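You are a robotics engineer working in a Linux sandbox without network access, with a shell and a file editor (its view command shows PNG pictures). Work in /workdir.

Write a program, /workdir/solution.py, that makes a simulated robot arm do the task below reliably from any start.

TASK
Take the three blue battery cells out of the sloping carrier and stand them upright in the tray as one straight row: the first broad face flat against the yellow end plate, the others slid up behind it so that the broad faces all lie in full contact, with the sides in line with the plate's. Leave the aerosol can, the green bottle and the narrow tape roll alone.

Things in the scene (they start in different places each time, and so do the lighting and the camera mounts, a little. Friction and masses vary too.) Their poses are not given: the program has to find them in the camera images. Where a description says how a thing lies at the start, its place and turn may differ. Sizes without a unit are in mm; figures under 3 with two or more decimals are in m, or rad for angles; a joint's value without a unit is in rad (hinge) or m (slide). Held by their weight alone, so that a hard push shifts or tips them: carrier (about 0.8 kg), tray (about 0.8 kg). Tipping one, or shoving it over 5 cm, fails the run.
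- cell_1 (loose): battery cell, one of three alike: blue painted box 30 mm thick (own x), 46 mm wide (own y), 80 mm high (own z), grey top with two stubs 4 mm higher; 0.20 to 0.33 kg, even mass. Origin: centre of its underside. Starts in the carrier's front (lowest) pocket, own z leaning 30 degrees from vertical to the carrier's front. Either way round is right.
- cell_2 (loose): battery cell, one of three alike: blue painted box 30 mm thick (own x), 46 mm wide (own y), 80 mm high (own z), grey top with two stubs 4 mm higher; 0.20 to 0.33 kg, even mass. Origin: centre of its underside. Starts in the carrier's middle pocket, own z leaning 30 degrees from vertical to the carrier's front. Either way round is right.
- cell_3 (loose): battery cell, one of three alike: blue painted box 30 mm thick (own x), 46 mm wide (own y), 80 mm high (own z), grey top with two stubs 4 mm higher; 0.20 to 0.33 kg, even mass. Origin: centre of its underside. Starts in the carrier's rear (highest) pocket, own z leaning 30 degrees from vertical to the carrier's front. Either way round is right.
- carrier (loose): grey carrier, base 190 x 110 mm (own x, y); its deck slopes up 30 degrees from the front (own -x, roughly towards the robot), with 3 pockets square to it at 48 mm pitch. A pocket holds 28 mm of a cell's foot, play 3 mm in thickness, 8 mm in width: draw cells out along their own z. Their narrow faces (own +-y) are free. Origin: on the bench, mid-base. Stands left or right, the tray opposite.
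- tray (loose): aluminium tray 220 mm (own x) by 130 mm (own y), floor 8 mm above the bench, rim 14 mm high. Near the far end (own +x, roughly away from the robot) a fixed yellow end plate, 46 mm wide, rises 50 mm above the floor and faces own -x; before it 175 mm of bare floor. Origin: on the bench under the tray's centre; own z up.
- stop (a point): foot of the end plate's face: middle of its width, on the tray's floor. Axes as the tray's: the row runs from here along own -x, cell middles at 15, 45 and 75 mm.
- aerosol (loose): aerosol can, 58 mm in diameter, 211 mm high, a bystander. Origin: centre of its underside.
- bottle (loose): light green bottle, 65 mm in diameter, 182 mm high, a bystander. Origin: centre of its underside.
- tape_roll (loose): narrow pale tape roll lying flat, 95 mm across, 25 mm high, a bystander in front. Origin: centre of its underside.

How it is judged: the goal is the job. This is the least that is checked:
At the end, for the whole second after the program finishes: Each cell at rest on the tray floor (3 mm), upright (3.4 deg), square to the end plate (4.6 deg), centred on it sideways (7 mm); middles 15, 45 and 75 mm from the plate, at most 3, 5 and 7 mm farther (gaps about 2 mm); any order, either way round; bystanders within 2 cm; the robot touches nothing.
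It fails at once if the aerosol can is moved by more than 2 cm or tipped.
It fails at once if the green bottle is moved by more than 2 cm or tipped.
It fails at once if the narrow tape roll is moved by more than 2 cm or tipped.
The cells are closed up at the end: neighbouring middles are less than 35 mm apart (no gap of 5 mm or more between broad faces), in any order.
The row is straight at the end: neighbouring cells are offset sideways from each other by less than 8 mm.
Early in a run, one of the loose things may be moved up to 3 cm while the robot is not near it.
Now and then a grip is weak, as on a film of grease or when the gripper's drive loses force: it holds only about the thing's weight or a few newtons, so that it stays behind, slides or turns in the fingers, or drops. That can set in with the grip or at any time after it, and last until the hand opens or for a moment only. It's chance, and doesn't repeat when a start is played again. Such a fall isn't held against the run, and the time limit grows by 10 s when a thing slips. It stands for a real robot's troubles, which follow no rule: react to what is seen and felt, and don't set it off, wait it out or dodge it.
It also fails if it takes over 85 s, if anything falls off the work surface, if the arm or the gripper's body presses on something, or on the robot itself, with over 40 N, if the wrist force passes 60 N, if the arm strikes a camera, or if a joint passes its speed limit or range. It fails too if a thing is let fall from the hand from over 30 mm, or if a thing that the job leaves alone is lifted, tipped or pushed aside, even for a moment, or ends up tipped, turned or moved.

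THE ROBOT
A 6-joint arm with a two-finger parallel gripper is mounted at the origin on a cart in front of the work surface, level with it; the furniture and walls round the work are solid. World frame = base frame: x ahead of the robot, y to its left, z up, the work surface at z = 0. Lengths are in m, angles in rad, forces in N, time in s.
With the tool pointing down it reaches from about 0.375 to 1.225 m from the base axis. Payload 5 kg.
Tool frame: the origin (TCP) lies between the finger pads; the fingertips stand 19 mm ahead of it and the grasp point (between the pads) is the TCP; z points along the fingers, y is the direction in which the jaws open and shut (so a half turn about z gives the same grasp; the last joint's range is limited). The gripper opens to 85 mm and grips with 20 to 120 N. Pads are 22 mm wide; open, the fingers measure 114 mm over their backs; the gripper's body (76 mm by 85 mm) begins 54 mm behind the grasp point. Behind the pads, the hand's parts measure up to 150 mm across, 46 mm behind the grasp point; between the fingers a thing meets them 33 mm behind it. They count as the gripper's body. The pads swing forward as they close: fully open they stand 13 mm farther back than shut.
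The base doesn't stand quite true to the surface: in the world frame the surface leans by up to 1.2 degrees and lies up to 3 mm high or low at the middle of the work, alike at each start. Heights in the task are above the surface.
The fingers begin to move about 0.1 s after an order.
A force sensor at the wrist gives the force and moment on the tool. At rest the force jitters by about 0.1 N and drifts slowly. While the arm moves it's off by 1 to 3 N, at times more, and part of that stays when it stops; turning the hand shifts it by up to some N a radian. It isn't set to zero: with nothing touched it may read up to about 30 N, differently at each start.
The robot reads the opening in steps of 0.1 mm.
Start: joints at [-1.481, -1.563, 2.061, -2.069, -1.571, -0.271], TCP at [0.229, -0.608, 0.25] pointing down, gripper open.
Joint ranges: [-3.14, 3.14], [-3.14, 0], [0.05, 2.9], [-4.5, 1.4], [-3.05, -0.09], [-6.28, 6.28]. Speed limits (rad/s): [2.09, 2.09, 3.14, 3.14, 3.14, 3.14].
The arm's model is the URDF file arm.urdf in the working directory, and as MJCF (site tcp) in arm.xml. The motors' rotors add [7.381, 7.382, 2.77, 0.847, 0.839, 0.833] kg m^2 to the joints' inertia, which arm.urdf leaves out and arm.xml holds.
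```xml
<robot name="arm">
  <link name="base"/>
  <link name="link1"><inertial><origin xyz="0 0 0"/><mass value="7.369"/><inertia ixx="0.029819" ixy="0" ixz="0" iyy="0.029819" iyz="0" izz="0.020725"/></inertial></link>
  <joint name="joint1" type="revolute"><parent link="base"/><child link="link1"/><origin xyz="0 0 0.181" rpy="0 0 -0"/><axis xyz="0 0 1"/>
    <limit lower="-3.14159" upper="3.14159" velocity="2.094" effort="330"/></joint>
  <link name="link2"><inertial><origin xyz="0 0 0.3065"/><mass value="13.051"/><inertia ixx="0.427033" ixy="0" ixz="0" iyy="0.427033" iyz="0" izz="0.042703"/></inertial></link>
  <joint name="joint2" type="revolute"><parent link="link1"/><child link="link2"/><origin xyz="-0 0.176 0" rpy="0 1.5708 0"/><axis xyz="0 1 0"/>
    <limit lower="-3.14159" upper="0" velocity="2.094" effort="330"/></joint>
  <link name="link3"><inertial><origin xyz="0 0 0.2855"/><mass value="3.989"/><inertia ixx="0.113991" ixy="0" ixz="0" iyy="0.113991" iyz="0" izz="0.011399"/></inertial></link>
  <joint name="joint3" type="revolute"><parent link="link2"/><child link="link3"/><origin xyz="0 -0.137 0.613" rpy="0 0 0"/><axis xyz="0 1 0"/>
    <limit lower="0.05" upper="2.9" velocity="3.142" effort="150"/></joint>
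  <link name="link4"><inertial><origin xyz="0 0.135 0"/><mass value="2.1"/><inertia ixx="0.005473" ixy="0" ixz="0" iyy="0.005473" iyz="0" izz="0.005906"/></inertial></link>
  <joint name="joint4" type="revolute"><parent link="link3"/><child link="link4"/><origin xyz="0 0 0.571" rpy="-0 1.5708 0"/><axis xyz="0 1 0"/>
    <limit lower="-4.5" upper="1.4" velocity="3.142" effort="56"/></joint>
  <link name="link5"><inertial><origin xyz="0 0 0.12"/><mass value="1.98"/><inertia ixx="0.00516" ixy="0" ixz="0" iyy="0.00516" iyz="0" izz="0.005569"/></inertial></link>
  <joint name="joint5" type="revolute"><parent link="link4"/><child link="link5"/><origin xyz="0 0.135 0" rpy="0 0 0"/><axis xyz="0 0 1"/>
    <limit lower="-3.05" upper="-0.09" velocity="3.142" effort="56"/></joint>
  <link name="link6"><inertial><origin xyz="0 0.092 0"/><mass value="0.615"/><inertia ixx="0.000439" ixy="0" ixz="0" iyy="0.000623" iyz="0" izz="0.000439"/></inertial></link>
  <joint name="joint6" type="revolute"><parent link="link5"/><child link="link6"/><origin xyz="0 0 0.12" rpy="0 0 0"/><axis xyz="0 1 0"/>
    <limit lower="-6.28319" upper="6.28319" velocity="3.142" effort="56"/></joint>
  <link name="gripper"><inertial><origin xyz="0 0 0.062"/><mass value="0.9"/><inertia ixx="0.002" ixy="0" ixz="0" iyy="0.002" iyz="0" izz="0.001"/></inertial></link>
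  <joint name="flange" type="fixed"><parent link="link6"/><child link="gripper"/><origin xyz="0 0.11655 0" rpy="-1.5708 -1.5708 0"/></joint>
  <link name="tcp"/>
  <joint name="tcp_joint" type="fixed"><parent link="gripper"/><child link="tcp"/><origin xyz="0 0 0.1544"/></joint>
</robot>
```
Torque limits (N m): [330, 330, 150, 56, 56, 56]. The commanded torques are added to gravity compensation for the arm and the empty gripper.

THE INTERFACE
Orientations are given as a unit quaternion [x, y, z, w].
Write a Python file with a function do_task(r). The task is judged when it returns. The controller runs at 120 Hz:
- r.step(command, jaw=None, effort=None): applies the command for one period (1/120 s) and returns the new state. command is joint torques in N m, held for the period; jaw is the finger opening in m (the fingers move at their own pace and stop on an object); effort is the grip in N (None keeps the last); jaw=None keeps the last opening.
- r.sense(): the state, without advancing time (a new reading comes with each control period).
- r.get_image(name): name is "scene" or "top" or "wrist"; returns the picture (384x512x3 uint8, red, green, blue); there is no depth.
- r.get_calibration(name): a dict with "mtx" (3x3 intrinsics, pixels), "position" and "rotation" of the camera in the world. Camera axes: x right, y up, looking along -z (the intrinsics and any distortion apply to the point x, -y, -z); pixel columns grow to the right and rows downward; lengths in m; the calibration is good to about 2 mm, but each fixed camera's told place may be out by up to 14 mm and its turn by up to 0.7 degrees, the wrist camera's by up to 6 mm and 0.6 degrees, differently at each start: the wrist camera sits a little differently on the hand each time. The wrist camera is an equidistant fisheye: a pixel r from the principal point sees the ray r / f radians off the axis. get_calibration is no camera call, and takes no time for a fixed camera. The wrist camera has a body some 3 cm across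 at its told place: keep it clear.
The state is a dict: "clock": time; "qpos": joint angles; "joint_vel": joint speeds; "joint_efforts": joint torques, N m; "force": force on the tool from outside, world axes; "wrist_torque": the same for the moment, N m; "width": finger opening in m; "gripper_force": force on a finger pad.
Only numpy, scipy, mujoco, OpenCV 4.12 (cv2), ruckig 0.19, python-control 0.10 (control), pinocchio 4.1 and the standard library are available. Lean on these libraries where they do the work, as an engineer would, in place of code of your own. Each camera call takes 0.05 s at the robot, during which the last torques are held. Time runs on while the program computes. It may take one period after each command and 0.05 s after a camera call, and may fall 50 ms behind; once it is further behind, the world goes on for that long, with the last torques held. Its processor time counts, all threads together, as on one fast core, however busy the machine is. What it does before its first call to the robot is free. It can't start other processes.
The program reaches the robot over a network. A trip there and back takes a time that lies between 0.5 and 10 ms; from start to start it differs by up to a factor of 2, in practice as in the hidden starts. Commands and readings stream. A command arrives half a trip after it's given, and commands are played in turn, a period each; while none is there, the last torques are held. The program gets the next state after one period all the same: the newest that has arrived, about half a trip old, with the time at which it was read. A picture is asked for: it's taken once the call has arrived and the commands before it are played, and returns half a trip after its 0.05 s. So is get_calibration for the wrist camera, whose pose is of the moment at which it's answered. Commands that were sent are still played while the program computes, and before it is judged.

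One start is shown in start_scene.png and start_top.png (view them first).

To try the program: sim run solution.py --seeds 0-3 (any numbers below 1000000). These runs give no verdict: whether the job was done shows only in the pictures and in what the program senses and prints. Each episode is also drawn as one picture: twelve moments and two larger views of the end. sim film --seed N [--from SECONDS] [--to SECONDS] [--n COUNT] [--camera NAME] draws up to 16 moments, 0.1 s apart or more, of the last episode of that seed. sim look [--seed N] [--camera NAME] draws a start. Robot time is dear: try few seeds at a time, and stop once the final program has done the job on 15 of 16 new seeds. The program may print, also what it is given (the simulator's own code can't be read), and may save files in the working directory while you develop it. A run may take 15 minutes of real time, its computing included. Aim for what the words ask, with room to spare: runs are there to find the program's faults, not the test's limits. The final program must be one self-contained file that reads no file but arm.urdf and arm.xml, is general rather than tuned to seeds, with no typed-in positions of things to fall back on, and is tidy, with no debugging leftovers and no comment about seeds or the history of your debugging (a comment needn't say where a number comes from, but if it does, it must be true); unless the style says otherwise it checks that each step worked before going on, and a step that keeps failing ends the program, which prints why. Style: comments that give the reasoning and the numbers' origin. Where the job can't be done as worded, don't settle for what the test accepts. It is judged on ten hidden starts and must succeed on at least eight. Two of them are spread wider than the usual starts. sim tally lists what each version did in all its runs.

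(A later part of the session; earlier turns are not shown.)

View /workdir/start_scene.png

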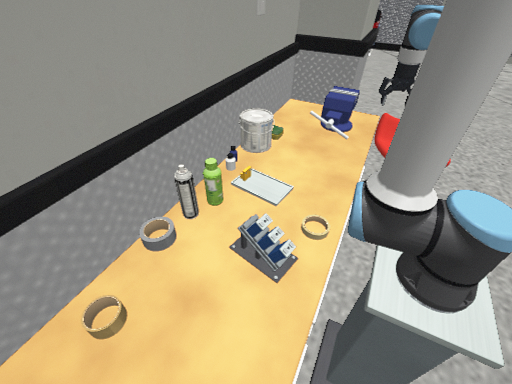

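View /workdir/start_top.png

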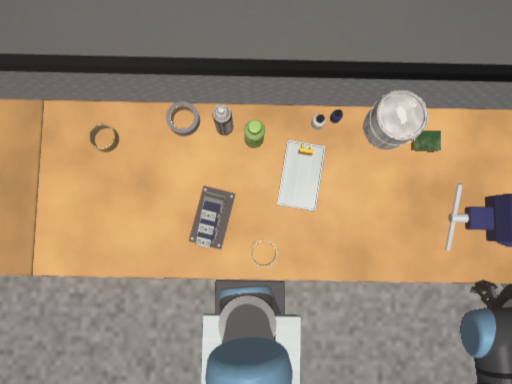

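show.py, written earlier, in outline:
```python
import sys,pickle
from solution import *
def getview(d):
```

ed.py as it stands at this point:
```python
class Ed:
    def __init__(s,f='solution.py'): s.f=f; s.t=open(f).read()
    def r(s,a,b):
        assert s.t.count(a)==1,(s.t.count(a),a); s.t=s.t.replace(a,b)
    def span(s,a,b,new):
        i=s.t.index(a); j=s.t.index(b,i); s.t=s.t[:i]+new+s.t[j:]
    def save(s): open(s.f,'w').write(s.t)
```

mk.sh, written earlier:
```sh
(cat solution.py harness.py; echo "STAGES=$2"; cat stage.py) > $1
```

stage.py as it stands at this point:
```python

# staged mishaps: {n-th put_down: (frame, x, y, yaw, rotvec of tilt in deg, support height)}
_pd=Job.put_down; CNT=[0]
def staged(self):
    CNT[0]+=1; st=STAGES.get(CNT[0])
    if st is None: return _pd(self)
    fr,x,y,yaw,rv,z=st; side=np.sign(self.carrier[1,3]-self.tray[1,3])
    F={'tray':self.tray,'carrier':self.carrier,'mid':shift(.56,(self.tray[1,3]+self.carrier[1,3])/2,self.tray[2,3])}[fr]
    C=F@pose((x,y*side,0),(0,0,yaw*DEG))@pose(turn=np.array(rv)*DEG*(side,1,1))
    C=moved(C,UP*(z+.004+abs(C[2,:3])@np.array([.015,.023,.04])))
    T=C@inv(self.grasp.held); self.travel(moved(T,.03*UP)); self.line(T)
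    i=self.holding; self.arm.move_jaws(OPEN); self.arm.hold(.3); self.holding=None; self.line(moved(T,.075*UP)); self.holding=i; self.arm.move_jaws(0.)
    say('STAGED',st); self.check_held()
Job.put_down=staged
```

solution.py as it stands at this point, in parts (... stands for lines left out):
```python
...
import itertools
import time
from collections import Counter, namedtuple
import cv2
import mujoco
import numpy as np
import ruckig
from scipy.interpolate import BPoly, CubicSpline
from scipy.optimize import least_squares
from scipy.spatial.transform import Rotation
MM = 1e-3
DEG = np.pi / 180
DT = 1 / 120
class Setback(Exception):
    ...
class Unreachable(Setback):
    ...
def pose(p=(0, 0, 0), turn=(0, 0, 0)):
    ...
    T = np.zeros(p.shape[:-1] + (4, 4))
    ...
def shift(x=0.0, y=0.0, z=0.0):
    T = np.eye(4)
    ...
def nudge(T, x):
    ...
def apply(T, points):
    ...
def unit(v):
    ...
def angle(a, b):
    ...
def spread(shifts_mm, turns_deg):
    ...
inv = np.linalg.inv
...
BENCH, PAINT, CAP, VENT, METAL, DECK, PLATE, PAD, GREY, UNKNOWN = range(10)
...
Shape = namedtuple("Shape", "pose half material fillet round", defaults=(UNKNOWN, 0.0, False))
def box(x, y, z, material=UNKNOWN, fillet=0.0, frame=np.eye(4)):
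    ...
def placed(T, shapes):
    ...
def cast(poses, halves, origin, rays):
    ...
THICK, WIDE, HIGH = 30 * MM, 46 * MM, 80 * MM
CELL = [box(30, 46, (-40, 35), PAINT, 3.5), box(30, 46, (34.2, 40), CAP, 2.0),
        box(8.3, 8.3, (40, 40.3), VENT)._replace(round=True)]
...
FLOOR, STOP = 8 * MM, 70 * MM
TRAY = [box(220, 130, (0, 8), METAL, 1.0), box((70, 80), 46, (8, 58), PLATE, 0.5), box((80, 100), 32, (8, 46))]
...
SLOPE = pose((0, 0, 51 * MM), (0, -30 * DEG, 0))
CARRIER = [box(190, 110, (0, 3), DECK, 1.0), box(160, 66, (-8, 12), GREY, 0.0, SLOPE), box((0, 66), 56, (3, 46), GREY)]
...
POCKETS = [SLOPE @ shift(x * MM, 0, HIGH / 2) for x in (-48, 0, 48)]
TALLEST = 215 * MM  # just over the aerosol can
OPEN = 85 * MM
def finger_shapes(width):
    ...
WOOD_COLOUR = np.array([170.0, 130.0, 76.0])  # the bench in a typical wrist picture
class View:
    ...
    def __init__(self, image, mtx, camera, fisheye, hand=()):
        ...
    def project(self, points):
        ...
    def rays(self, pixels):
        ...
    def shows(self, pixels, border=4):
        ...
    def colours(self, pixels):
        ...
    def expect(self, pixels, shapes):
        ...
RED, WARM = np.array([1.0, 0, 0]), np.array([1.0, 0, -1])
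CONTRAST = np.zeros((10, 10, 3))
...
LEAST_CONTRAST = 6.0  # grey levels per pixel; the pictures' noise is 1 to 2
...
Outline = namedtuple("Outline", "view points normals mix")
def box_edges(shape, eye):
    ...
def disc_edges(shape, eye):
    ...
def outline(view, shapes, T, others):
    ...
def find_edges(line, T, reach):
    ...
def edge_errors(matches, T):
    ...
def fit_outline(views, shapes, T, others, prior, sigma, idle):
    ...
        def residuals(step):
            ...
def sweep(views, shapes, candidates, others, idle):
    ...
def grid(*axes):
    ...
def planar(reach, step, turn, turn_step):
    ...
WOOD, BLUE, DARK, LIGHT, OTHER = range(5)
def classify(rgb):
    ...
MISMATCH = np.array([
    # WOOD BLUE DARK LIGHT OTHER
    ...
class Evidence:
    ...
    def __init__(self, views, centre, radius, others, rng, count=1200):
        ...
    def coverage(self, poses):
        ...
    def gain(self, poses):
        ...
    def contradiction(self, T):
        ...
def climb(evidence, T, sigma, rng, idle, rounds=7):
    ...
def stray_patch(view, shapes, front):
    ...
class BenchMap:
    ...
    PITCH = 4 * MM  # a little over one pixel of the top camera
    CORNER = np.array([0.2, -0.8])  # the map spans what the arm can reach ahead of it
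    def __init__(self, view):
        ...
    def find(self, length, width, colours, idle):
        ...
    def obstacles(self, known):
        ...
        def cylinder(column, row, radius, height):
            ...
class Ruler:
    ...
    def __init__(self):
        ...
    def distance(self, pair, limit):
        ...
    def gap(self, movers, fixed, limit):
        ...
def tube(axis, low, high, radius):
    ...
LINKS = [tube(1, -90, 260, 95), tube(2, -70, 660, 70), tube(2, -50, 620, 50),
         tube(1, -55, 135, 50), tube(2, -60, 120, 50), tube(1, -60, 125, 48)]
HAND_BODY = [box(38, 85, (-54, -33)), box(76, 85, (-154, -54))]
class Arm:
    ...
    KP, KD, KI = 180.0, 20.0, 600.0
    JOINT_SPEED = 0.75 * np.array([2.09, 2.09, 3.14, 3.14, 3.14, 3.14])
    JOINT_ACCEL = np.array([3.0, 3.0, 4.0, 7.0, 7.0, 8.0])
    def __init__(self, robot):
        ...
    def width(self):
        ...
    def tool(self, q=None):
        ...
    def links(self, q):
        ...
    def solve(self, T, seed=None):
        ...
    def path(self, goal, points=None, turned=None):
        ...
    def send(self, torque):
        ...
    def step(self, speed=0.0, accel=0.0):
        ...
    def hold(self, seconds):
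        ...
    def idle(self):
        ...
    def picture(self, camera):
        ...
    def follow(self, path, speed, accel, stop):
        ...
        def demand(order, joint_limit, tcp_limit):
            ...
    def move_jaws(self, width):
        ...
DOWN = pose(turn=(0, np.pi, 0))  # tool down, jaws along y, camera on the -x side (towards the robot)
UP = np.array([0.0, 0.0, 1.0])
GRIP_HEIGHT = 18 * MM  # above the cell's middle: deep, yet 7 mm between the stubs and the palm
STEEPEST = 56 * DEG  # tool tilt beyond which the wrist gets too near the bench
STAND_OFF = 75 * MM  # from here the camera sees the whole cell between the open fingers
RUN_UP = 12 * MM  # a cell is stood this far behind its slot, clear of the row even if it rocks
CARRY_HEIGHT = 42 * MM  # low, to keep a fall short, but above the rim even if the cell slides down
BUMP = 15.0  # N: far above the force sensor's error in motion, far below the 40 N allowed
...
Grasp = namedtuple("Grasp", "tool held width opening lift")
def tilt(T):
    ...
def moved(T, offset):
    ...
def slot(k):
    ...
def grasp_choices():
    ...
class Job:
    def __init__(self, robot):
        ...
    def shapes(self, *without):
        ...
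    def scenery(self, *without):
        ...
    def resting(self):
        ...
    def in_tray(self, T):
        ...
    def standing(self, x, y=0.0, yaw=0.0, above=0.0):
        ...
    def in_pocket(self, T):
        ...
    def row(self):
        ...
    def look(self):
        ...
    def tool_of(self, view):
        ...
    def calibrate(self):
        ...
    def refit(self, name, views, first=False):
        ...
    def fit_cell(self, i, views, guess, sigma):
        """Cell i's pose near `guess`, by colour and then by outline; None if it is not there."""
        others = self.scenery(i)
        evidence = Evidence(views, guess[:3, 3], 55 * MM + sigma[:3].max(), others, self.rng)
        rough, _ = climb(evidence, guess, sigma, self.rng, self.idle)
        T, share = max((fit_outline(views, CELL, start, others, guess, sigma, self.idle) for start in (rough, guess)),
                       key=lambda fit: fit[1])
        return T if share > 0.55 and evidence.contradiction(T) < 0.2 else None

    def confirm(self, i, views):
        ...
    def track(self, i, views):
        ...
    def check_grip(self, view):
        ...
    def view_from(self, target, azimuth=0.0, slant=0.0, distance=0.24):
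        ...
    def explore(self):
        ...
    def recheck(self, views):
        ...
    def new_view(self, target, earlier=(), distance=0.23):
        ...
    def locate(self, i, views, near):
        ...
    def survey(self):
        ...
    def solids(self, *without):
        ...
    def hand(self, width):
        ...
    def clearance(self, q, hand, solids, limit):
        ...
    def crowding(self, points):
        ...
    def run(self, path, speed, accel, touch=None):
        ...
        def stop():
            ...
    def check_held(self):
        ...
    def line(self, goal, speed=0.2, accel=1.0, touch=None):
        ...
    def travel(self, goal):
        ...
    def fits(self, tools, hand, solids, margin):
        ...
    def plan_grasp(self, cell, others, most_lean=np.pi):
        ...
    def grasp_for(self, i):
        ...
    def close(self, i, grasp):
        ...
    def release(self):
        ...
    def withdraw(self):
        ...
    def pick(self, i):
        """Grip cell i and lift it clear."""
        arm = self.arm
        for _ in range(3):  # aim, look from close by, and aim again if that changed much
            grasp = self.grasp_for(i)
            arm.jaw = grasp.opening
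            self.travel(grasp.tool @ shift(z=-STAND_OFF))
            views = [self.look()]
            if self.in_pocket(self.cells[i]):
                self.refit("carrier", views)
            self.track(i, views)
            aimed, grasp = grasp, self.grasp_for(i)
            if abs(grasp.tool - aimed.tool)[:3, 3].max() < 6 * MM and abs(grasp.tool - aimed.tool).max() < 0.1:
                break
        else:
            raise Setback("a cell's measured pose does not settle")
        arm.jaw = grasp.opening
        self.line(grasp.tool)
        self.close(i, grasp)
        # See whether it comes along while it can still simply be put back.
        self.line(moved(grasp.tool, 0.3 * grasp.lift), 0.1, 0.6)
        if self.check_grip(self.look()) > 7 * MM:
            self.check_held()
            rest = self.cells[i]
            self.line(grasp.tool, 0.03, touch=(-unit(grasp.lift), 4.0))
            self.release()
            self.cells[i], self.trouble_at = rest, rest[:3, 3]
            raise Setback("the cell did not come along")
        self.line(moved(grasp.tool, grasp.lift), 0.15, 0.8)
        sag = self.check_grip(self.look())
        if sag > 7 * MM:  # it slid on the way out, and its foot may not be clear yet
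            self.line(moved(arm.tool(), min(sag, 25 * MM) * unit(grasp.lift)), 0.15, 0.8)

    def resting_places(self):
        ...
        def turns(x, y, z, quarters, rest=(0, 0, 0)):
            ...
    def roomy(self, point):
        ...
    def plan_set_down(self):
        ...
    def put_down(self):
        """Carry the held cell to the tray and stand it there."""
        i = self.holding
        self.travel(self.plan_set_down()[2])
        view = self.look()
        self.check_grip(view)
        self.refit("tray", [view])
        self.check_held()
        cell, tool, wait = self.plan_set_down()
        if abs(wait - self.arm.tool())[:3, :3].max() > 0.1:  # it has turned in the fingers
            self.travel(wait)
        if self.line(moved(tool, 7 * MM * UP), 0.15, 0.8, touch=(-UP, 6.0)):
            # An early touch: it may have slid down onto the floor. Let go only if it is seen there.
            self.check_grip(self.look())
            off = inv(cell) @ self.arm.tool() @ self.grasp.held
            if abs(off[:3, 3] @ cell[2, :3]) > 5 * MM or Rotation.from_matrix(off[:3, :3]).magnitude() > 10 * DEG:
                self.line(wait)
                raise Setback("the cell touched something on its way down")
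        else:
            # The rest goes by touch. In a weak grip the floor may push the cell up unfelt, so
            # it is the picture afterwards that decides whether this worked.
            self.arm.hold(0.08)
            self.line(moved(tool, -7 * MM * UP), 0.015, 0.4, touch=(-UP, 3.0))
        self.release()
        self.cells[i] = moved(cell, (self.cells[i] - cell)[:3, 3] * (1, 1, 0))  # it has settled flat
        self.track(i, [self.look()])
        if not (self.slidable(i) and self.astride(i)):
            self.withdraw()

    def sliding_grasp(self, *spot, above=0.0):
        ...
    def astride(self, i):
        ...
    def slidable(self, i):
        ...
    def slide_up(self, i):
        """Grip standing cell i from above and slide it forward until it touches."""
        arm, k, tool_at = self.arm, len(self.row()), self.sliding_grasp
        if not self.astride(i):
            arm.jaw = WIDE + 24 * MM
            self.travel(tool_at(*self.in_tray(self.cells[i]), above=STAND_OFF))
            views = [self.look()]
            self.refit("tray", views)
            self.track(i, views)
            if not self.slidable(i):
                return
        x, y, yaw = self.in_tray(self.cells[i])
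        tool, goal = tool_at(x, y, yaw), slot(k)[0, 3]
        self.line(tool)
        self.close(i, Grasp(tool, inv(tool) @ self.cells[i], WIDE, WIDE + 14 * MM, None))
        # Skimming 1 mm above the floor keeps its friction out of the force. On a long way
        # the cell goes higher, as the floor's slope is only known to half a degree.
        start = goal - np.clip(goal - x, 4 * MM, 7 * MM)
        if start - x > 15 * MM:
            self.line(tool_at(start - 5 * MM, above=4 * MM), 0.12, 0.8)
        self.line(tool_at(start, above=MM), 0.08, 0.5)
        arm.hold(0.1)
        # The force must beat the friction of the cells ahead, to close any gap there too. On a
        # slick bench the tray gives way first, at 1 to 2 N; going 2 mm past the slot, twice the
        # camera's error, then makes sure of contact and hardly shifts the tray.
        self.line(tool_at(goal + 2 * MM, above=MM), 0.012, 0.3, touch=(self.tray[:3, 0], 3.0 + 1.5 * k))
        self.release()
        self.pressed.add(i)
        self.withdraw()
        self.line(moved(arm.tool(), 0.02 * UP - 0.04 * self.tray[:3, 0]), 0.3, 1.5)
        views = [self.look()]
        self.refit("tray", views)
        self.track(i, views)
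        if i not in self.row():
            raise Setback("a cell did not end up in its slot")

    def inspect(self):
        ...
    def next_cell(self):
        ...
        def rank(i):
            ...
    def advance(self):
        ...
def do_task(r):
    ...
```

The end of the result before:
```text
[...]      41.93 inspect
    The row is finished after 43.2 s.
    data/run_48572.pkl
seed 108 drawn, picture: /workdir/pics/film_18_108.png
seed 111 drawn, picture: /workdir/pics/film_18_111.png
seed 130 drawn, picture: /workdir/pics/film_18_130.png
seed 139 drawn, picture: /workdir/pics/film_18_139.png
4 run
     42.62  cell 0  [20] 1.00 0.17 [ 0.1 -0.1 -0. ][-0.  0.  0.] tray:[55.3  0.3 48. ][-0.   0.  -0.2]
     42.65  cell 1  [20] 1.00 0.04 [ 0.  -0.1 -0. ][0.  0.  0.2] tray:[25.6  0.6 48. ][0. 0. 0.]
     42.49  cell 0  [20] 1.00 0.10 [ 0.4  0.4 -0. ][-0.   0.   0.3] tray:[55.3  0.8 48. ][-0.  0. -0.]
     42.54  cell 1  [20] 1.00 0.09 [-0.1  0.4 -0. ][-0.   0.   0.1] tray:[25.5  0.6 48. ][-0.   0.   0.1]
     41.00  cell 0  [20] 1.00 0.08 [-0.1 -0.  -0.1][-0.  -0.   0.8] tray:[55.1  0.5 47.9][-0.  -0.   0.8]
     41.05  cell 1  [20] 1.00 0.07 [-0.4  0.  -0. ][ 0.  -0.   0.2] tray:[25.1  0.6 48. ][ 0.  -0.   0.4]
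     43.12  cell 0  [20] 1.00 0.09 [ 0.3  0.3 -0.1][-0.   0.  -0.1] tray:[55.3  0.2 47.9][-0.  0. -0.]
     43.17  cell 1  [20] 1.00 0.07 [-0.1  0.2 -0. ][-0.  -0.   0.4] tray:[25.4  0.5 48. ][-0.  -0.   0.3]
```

```bash
cd /workdir; grep -A1 "touch.*\[ *\(5[0-9]\|2[0-9]\|-[0-9]\)\.[0-9] " o | grep refit; grep -B3 finished o | grep "cell 2"; cat > ends.py <<'E'
from show import *
ims=[]
for f in sys.argv[1:]:
    L=pickle.load(open(f'data/run_{f}.pkl','rb')); d=L['views'][-1]; v=getview(d); c=v.project((L['end']['tray']@slot(1))[:3,3]).astype(int)
    im=draw(v,[],3.5,(c[1]-65,c[1]+65,c[0]-60,c[0]+60)); ims.append(cv2.resize(np.uint8(255*(im/255)**.7),(420,455)))
while len(ims)%4: ims.append(ims[0]*0)
cv2.imwrite('m.png',np.vstack([np.hstack(ims[i:i+4]) for i in range(0,len(ims),4)]))
E
python ends.py 25788 97930 14839 48572
```

View /workdir/m.png

```text
     16.98  refit tray [7] True 1.00 [ 0.7  0.3 -0.4][-0.  -0.3  0. ]
     29.32  refit tray [13] True 1.00 [0.2 0.1 0.3][ 0.  -0.1 -0. ]
     41.29  refit tray [19] True 0.95 [0.1 0.2 0.1][ 0.  -0.1 -0. ]
     16.88  refit tray [7] True 1.00 [ 0.9 -0.1  0.5][-0.  -0.7 -0. ]
     29.98  refit tray [13] True 1.00 [ 0.1 -0.3  0.4][ 0.  -0.2  0. ]
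     41.28  refit tray [19] True 0.95 [-0.  -0.  -0.1][ 0.  -0.1 -0. ]
     16.76  refit tray [7] True 1.00 [ 0.4 -0.2  0.4][ 0.  -0.3  0.1]
     28.39  refit tray [13] True 0.99 [ 0.5 -0.2  0.3][ 0.  -0.1  0.1]
     39.61  refit tray [19] True 0.93 [-0.   0.   0.1][ 0.  -0.1 -0. ]
     16.82  refit tray [7] True 1.00 [1.6 0.3 1.2][ 0.  -0.9 -0.1]
     29.65  refit tray [13] True 0.99 [0.3 0.1 0.4][ 0.1 -0.1 -0.1]
     41.88  refit tray [19] True 0.92 [ 0.2 -0.   0.2][ 0.  -0.1 -0. ]
     42.70  cell 2  [20] 1.00 0.06 [-0.3 -0.2 -0.1][0.  0.  0.1] tray:[-4.5  0.5 47.9][ 0.  0. -0.]
     42.59  cell 2  [20] 1.00 0.07 [-0.4  0.2 -0. ][-0.  0.  0.] tray:[-4.6  0.6 48. ][-0.   0.   0.1]
     41.08  cell 2  [20] 1.00 0.06 [-0.5  0.  -0.1][-0.  -0.   0.1] tray:[-4.8  0.4 47.9][-0.  -0.   0.4]
     43.21  cell 2  [20] 1.00 0.09 [-0.3  0.2 -0. ][-0.   0.1  0.4] tray:[-4.6  0.3 48. ][-0.   0.1  0.2]
```

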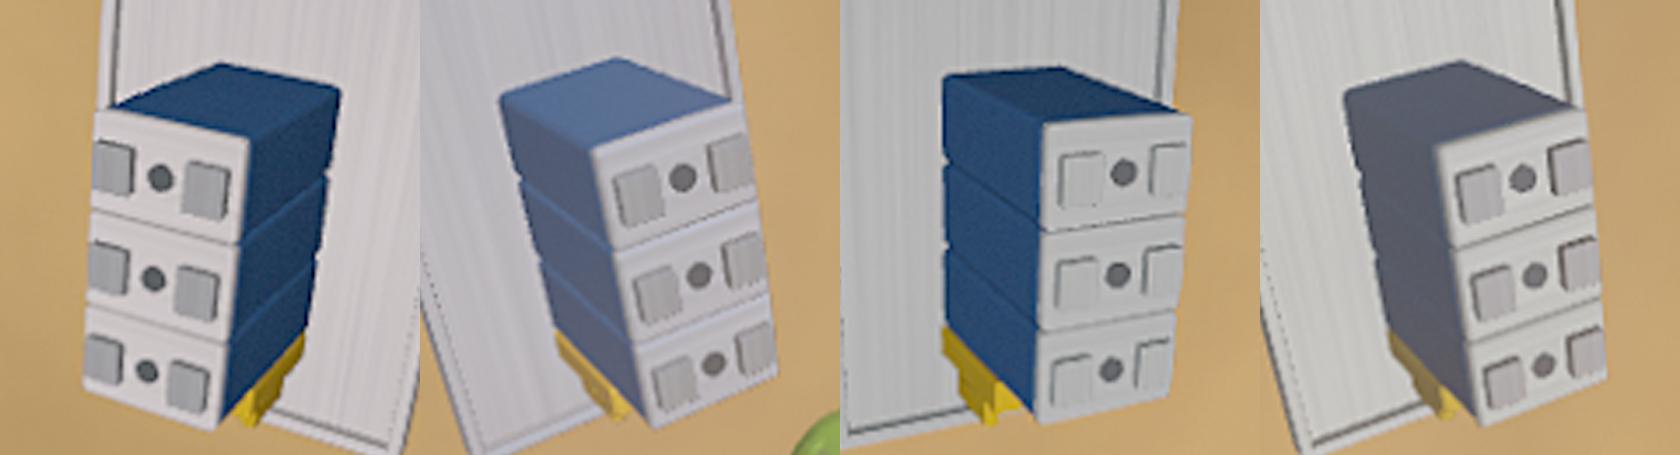

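```bash
cd /workdir; python - <<'E'
from ed import Ed
e=Ed()
e.span("        # slick bench the tray gives way","        self.release()\n        self.pressed","""        # slick bench the tray gives way first, at 1 to 2 N. Aiming 3 mm past the slot (1 mm each
        # for the camera's error, the arm's give and to spare) then still ends in contact.
        self.line(tool_at(goal + 3 * MM, above=MM), 0.012, 0.3, touch=(self.tray[:3, 0], 3.0 + 1.5 * k))
""")
e.r("evidence.contradiction(T) < 0.2","evidence.contradiction(T) < 0.3")
e.save()
s=Ed('stage.py')
s.r("    fr,x,y,yaw,rv,z=st;","""    if st[0]=='deck':
        T=self.carrier@SLOPE@pose((st[1],st[2],.028+.04+.006),(0,0,st[3]*DEG))@inv(self.grasp.held); self.line(T)
        self.arm.move_jaws(OPEN); i=self.holding; self.holding=None; self.arm.hold(.5); self.line(T@shift(z=-.06)); self.holding=i; self.arm.move_jaws(0.); say('STAGED',st); self.check_held()
    fr,x,y,yaw,rv,z=st;""")
s.save()
E
sh mk.sh s1.py "{3:('deck',.03,.0,15)}"; sh mk.sh s2.py "{2:('tray',-0.03,0.005,10,(0,33,0),.008)}";  sh mk.sh s3.py "{1:('deck',-.066,.004,5)}"
(sim run s1.py --seeds 108 >o1; sim run s2.py --seeds 9 > o2; sim run s3.py --seeds 14 > o3); for o in o1 o2 o3; do head -2 $o; sed -n '/STAGED/,$p' $o | grep -v "refit.*True\|held\|touch"; done
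```

```text
seed 108: ran (72.08 s, 0.65 s of it while the program computed)
  peaks (forces smoothed over 0.04 s; joint_speed as a share of its limit): {'wrist_N': 10.45, 'joint_speed': 0.75}
     37.09 STAGED ('deck', 0.03, 0.0, 15)
    At 37.1 s: the cell slipped out of the fingers.
     37.09 survey
     39.22  cell 2  [17] 0.14 -1.00 FAIL 
     42.19 locate 2
     42.72  cell 2  [17, 18, 19] 1.00 0.06 [-2.4  0.3 -0.1][-1.2  2.2  3.3] tray:[ -6.9 379.2  15.8][-66.9  70.3  67.6]
     42.98  cell 0  [19] 1.00 0.13 [ 0.5  0.6 -0. ][ 0.  -0.   0.1] tray:[55.6  0.6 48. ][ 0. -0. -0.]
     43.11  cell 2  [17, 18, 19] 1.00 0.05 [-0.1  0.  -0. ][0.  0.1 0.2] tray:[ -5.2 377.9  14.4][-66.7  70.8  67.5]
     43.11 pick 2
     45.55  cell 2  [20] 1.00 0.07 [ 1.1 -0.9 -2.5][ 0.1  0.5 -0.4] tray:[ -4.4 375.4  13.2][-67.2  70.7  66.9]
     46.61  closed 45.0 67 [-4.9  0.  20.5][-68.9  -0.  166.3]
     48.08 put_down
     52.49  cell 2  [24] 1.00 0.05 [ 0.6 -0.6 -0. ][ 0.  -0.1 -0.3] tray:[-55.6  -0.7  48. ][ -0.   -0.1 -90.3]
     52.99 pick 2
     54.26  cell 2  [25] 1.00 0.05 [-1.   0.1 -0. ][-0. -0.  0.] tray:[-55.7  -1.7  48. ][-0.  -0.1 89.7]
     55.29  closed 45.3 67 [ 0. -0. 18.][  0.  -0. 180.]
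    At 56.3 s: the cell did not come along.
     56.32 survey
     58.47  cell 0  [27] 0.98 0.04 [ 0.3  0.4 -0. ][-0.  -0.   0.2] tray:[55.3  0.4 48. ][-0.  -0.   0.1]
     58.52  cell 1  [27] 1.00 0.05 [-0.2  0.3  0. ][-0.   0.   0.3] tray:[25.3  0.2 48. ][-0.  0.  0.]
     58.61  cell 2  [27] 1.00 0.11 [ 1.2 -0.6  0.1][ 0.   0.  -0.3] tray:[-55.1  -0.4  48.1][ 0.   0.1 89.4]
     58.61 pick 2
     60.15  cell 2  [28] 1.00 0.06 [-0.2 -0.4  0.1][-0.  -0.1 -0.5] tray:[-55.3  -1.8  48.1][ 0.1 -0.1 89.3]
     61.18  closed 45.3 67 [ 0.  0. 18.][  0.  -0. 180.]
     62.62 put_down
     65.79  cell 2  [32] 1.00 0.02 [-0.2  0.5  0.1][-0.   0.1  0.2] tray:[-16.7  -0.1  48.1][-0.   0.1  0.2]
     65.79 slide_up 2
     66.22  closed 45.3 67 [ 0.  -0.  17.9][ 0.   0.1 -0. ]
     69.28  cell 2  [33] 1.00 0.04 [-0.8  0.2  0. ][-0.   0.1  0.2] tray:[-4.3  0.2 48. ][-0.   0.1  0.2]
     69.28 inspect
     70.47  cell 0  [34] 0.99 0.06 [ 0.3  0.5 -0. ][-0.  -0.   0.1] tray:[55.3  0.5 48. ][-0. -0. -0.]
     70.52  cell 1  [34] 1.00 0.05 [ 0.1  0.5 -0. ][-0.  -0.   0.6] tray:[25.5  0.4 48. ][-0.  -0.   0.3]
     70.56  cell 2  [34] 1.00 0.05 [-0.3  0.2  0. ][-0.1  0.1  0.2] tray:[-4.7  0.4 48. ][-0.1  0.1  0.4]
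    The row is finished after 70.6 s.
    data/run_48572.pkl
seed 108 drawn, picture: /workdir/pics/film_19_108.png
1 run
seed 9: ran (69.85 s, 0.5 s of it while the program computed)
  peaks (forces smoothed over 0.04 s; joint_speed as a share of its limit): {'wrist_N': 7.86, 'joint_speed': 0.75}
     27.97 STAGED ('tray', -0.03, 0.005, 10, (0, 33, 0), 0.008)
    At 28.0 s: the cell slipped out of the fingers.
     27.97 survey
     29.74  cell 0  [11] 0.92 0.06 [ 0.2 -0.3 -0.1][ 0.  -0.  -0.6] tray:[55.3 -0.4 47.9][ 0.  -0.  -0.7]
     32.17 locate 1
     32.70  cell 1  [11, 12, 13] 1.00 0.07 [-4.6  0.1 -1.1][-0.4  3.2  0.4] tray:[-7.9 -1.  23.9][-7.7 88.9  8. ]
     33.06  cell 0  [11, 12, 13] 1.00 0.07 [-0.5  0.2  0.6][-0.   0.1 -0.1] tray:[54.6  0.1 48.6][-0.   0.1 -0.2]
     33.19  cell 1  [11, 12, 13] 1.00 0.08 [-0.1  0.  -0. ][0.  0.1 0. ] tray:[-7.9 -1.5 23.4][-7.6 89.1  7.9]
     33.19 pick 1
     34.46  cell 1  [14] 0.99 0.08 [ 1.1 -0.7  1.5][ 0.1  0.6 -0.2] tray:[-6.2 -1.9 22.2][-7.8 89.6  7.6]
     35.52  closed 45.0 67 [-15.6  -0.   11.4][  0. 105.   0.]
     36.98 put_down
     40.45  cell 1  [18] 0.89 0.03 [ 1.1 -0.7 -0.3][ 0.  -0.1  0.3] tray:[-54.6   0.   21.9][ 69.3  69.  -69.1]
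     40.95 pick 1
     42.41  cell 1  [19] 0.98 0.07 [-1.7 -0.3 -2.1][-0.4  2.5 -1. ] tray:[-54.9   2.1  23.6][ 70.4  71.7 -68.4]
     43.45  closed 45.2 66 [ 7.8  0.  17.7][ 0. 45.  0.]
     44.88 put_down
     48.74  cell 1  [23] 0.97 0.03 [-1.3 -0.   1. ][-0.   0.1  0.2] tray:[12.4 -0.1 49. ][-0.   0.1  0.2]
     49.34 slide_up 1
     50.99  cell 1  [24] 0.99 0.03 [ 0.7  0.3 -0.1][ 0.   0.1 -0.2] tray:[13.2  0.2 47.9][0.  0.1 0. ]
     52.02  closed 45.3 67 [ 0.   0.  18.1][-0.   0.1  0. ]
     55.02  cell 1  [25] 1.00 0.07 [-1.2  0.3  0. ][-0.   0.1  0.2] tray:[25.6  0.3 48. ][-0.   0.1  0.2]
     55.02 pick 2
     56.76  cell 2  [26] 0.98 0.03 [-0.4 -1.3  0. ][0.2 0.6 0.1] 
     57.86  closed 45.3 67 [ 0.  0. 18.][0. 0. 0.]
     59.34 put_down
     63.68  cell 2  [30] 0.98 0.04 [-0.4  0.2  0.2][-0.   0.1  0.1] tray:[-16.3   0.1  48.2][-0.   0.1  0.1]
     63.68 slide_up 2
     64.13  closed 45.3 67 [ 0.   0.  17.8][ 0.   0.1 -0. ]
     67.02  cell 2  [31] 1.00 0.08 [-1.1  0.2  0.1][-0.   0.1  0.1] tray:[-4.3  0.2 48.1][-0.   0.1  0.1]
     67.02 inspect
     68.19  refit carrier [32] False 1.00 [ 0. -0.  0.][ 0. -0.  0.]
     68.24  cell 0  [32] 1.00 0.05 [ 0.1  0.5 -0. ][-0.1 -0.   0. ] tray:[55.2  0.4 48. ][-0.1 -0.  -0.1]
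     68.28  cell 1  [32] 1.00 0.01 [-0.2  0.3 -0. ][-0.1 -0.   0.1] tray:[25.4  0.7 48. ][-0.1 -0.   0.3]
     68.33  cell 2  [32] 1.00 0.06 [-0.3  0.3  0. ][-0.1  0.1  0.3] tray:[-4.6  0.5 48. ][-0.1  0.1  0.4]
    The row is finished after 68.3 s.
    data/run_20497.pkl
seed 9 drawn, picture: /workdir/pics/film_20_9.png
1 run
seed 14: ran (71.68 s, 0.81 s of it while the program computed)
  peaks (forces smoothed over 0.04 s; joint_speed as a share of its limit): {'wrist_N': 15.98, 'joint_speed': 0.75}
     12.43 STAGED ('deck', -0.066, 0.004, 5)
    At 12.4 s: the cell slipped out of the fingers.
     12.43 survey
     14.31  cell 0  [5] 0.18 -1.00 FAIL 
     14.34  cell 1  [5] 0.78 0.04 [-0.2  0.3 -0.1][-0.   0.2  0.6] 
     14.38  cell 2  [5] 0.98 0.10 [-0.4  0.  -0.2][-0.1  0.5  0.2] 
     16.82 locate 0
     17.32  cell 0  [5, 6, 7] 1.00 0.09 [-2.2 -0.3 -0.3][ 0.6  2.5 -1.7] tray:[-255.7 -344.2   11.3][ 114.2   23.1 -113.7]
     17.70  cell 0  [5, 6, 7] 0.99 0.08 [-0.  0.  0.][ 0.  0. -0.] tray:[-256.7 -347.    12.8][ 114.1   23.4 -113.8]
     17.78  cell 1  [5, 6, 7] 0.87 0.05 [-1.1  0.1  0.7][ 0.3 -0.2  0.1] 
     17.87  cell 2  [5, 6, 7] 0.90 0.03 [-1.2 -0.2  0.6][ 0.3  0.  -0.1] 
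     17.87 pick 0
     19.30  cell 0  [8] 1.00 0.03 [ 1.  -0.2 -1.2][-0.1  0.8 -0.7] tray:[-255.7 -346.3   11.8][ 115.    24.4 -113.4]
     20.54  cell 0  [9] 1.00 0.04 [ 0.1  0.  -0.3][-0.  -0.4 -0.1] tray:[-255.4 -346.2   11.7][ 114.6   24.4 -113.8]
     21.72  closed 44.8 67 [-14.5   0.   15.3][-109.6   -0.   142.8]
     23.33 put_down
     28.85  cell 0  [13] 0.91 0.04 [ 1.5  0.6 -0.3][-0.  -1.7 -0.4] tray:[-54.7  -0.4  21.5][-68.2  67.7  69.8]
     29.35 pick 0
     30.42  cell 0  [14] 1.00 0.05 [-0.2  0.4 -0.4][0.3 1.  0.2] tray:[-55.   -0.9  21.7][-68.7  68.7  69.3]
     31.46  closed 45.1 66 [-7.8 -0.  17.7][-68.9  -0.  166.3]
     32.89 put_down
     36.92  cell 0  [18] 0.84 0.14 [-1.9 -0.  -0.2][ 0.1 -0.2 -1. ] tray:[41.7  0.  47.8][ 0.1 -0.2 -1. ]
     37.50 slide_up 0
     39.64  cell 0  [19] 1.00 0.07 [2.5 0.8 0. ][-0.  -0.1 -0.3] tray:[44.3  0.8 48. ][-0.  -0.1 -1.2]
     40.67  closed 45.3 67 [ 0. -0. 18.][ 0.  -0.1  0. ]
     43.37  cell 0  [20] 1.00 0.06 [-0.4 -0.2 -0.1][-0.   0.   0.1] tray:[55.1 -0.2 47.9][-0.   0.   0.1]
     43.37 pick 1
     45.53  cell 1  [21] 0.88 0.00 [-0.4  0.2 -0.2][-0.1  0.8  0. ] 
     46.63  closed 45.3 67 [ 0. -0. 18.][-0. -0.  0.]
     48.29 put_down
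     53.77  cell 1  [25] 0.98 0.08 [-0.6 -0.   0.3][0.  0.1 0. ] tray:[13.4 -0.  48.3][0.  0.1 0. ]
     53.77 slide_up 1
     54.23  closed 45.3 67 [ 0.  -0.  17.7][-0.   0.1  0. ]
     57.09  cell 1  [26] 1.00 0.04 [-1.3 -0.2  0.1][-0.   0.1 -0.1] tray:[25.4 -0.3 48.1][-0.   0.1 -0. ]
     57.09 pick 2
     58.85  cell 2  [27] 0.78 0.06 [-0.3 -0.  -0.2][0.  0.8 0.4] 
     59.96  closed 45.3 67 [-0. -0. 18.][-0.  0.  0.]
     61.42 put_down
     65.53  cell 2  [31] 0.98 0.04 [-0.5  0.1  0.3][ 0.   0.2 -0.2] tray:[-16.4   0.1  48.3][ 0.   0.2 -0.2]
     65.53 slide_up 2
     65.99  closed 45.3 67 [ 0.   0.  17.7][-0.   0.2  0. ]
     68.87  cell 2  [32] 1.00 0.08 [-0.8 -0.1  0.1][-0.   0.1  0.2] tray:[-4.3 -0.1 48.1][-0.   0.1  0.2]
     68.87 inspect
     70.09  cell 0  [33] 1.00 0.08 [ 0.2  0.1 -0.1][-0.   0.  -0.1] tray:[55.3 -0.1 47.9][-0.  0. -0.]
     70.12  cell 1  [33] 1.00 0.01 [ 0.  0. -0.][-0. -0.  0.] tray:[25.5 -0.2 48. ][-0. -0.  0.]
     70.17  cell 2  [33] 1.00 0.12 [-0.3 -0.  -0. ][-0.   0.1  0. ] tray:[-4.6 -0.1 48. ][-0.   0.1  0.2]
    The row is finished after 70.2 s.
    data/run_74696.pkl
seed 14 drawn, picture: /workdir/pics/film_21_14.png
1 run
```

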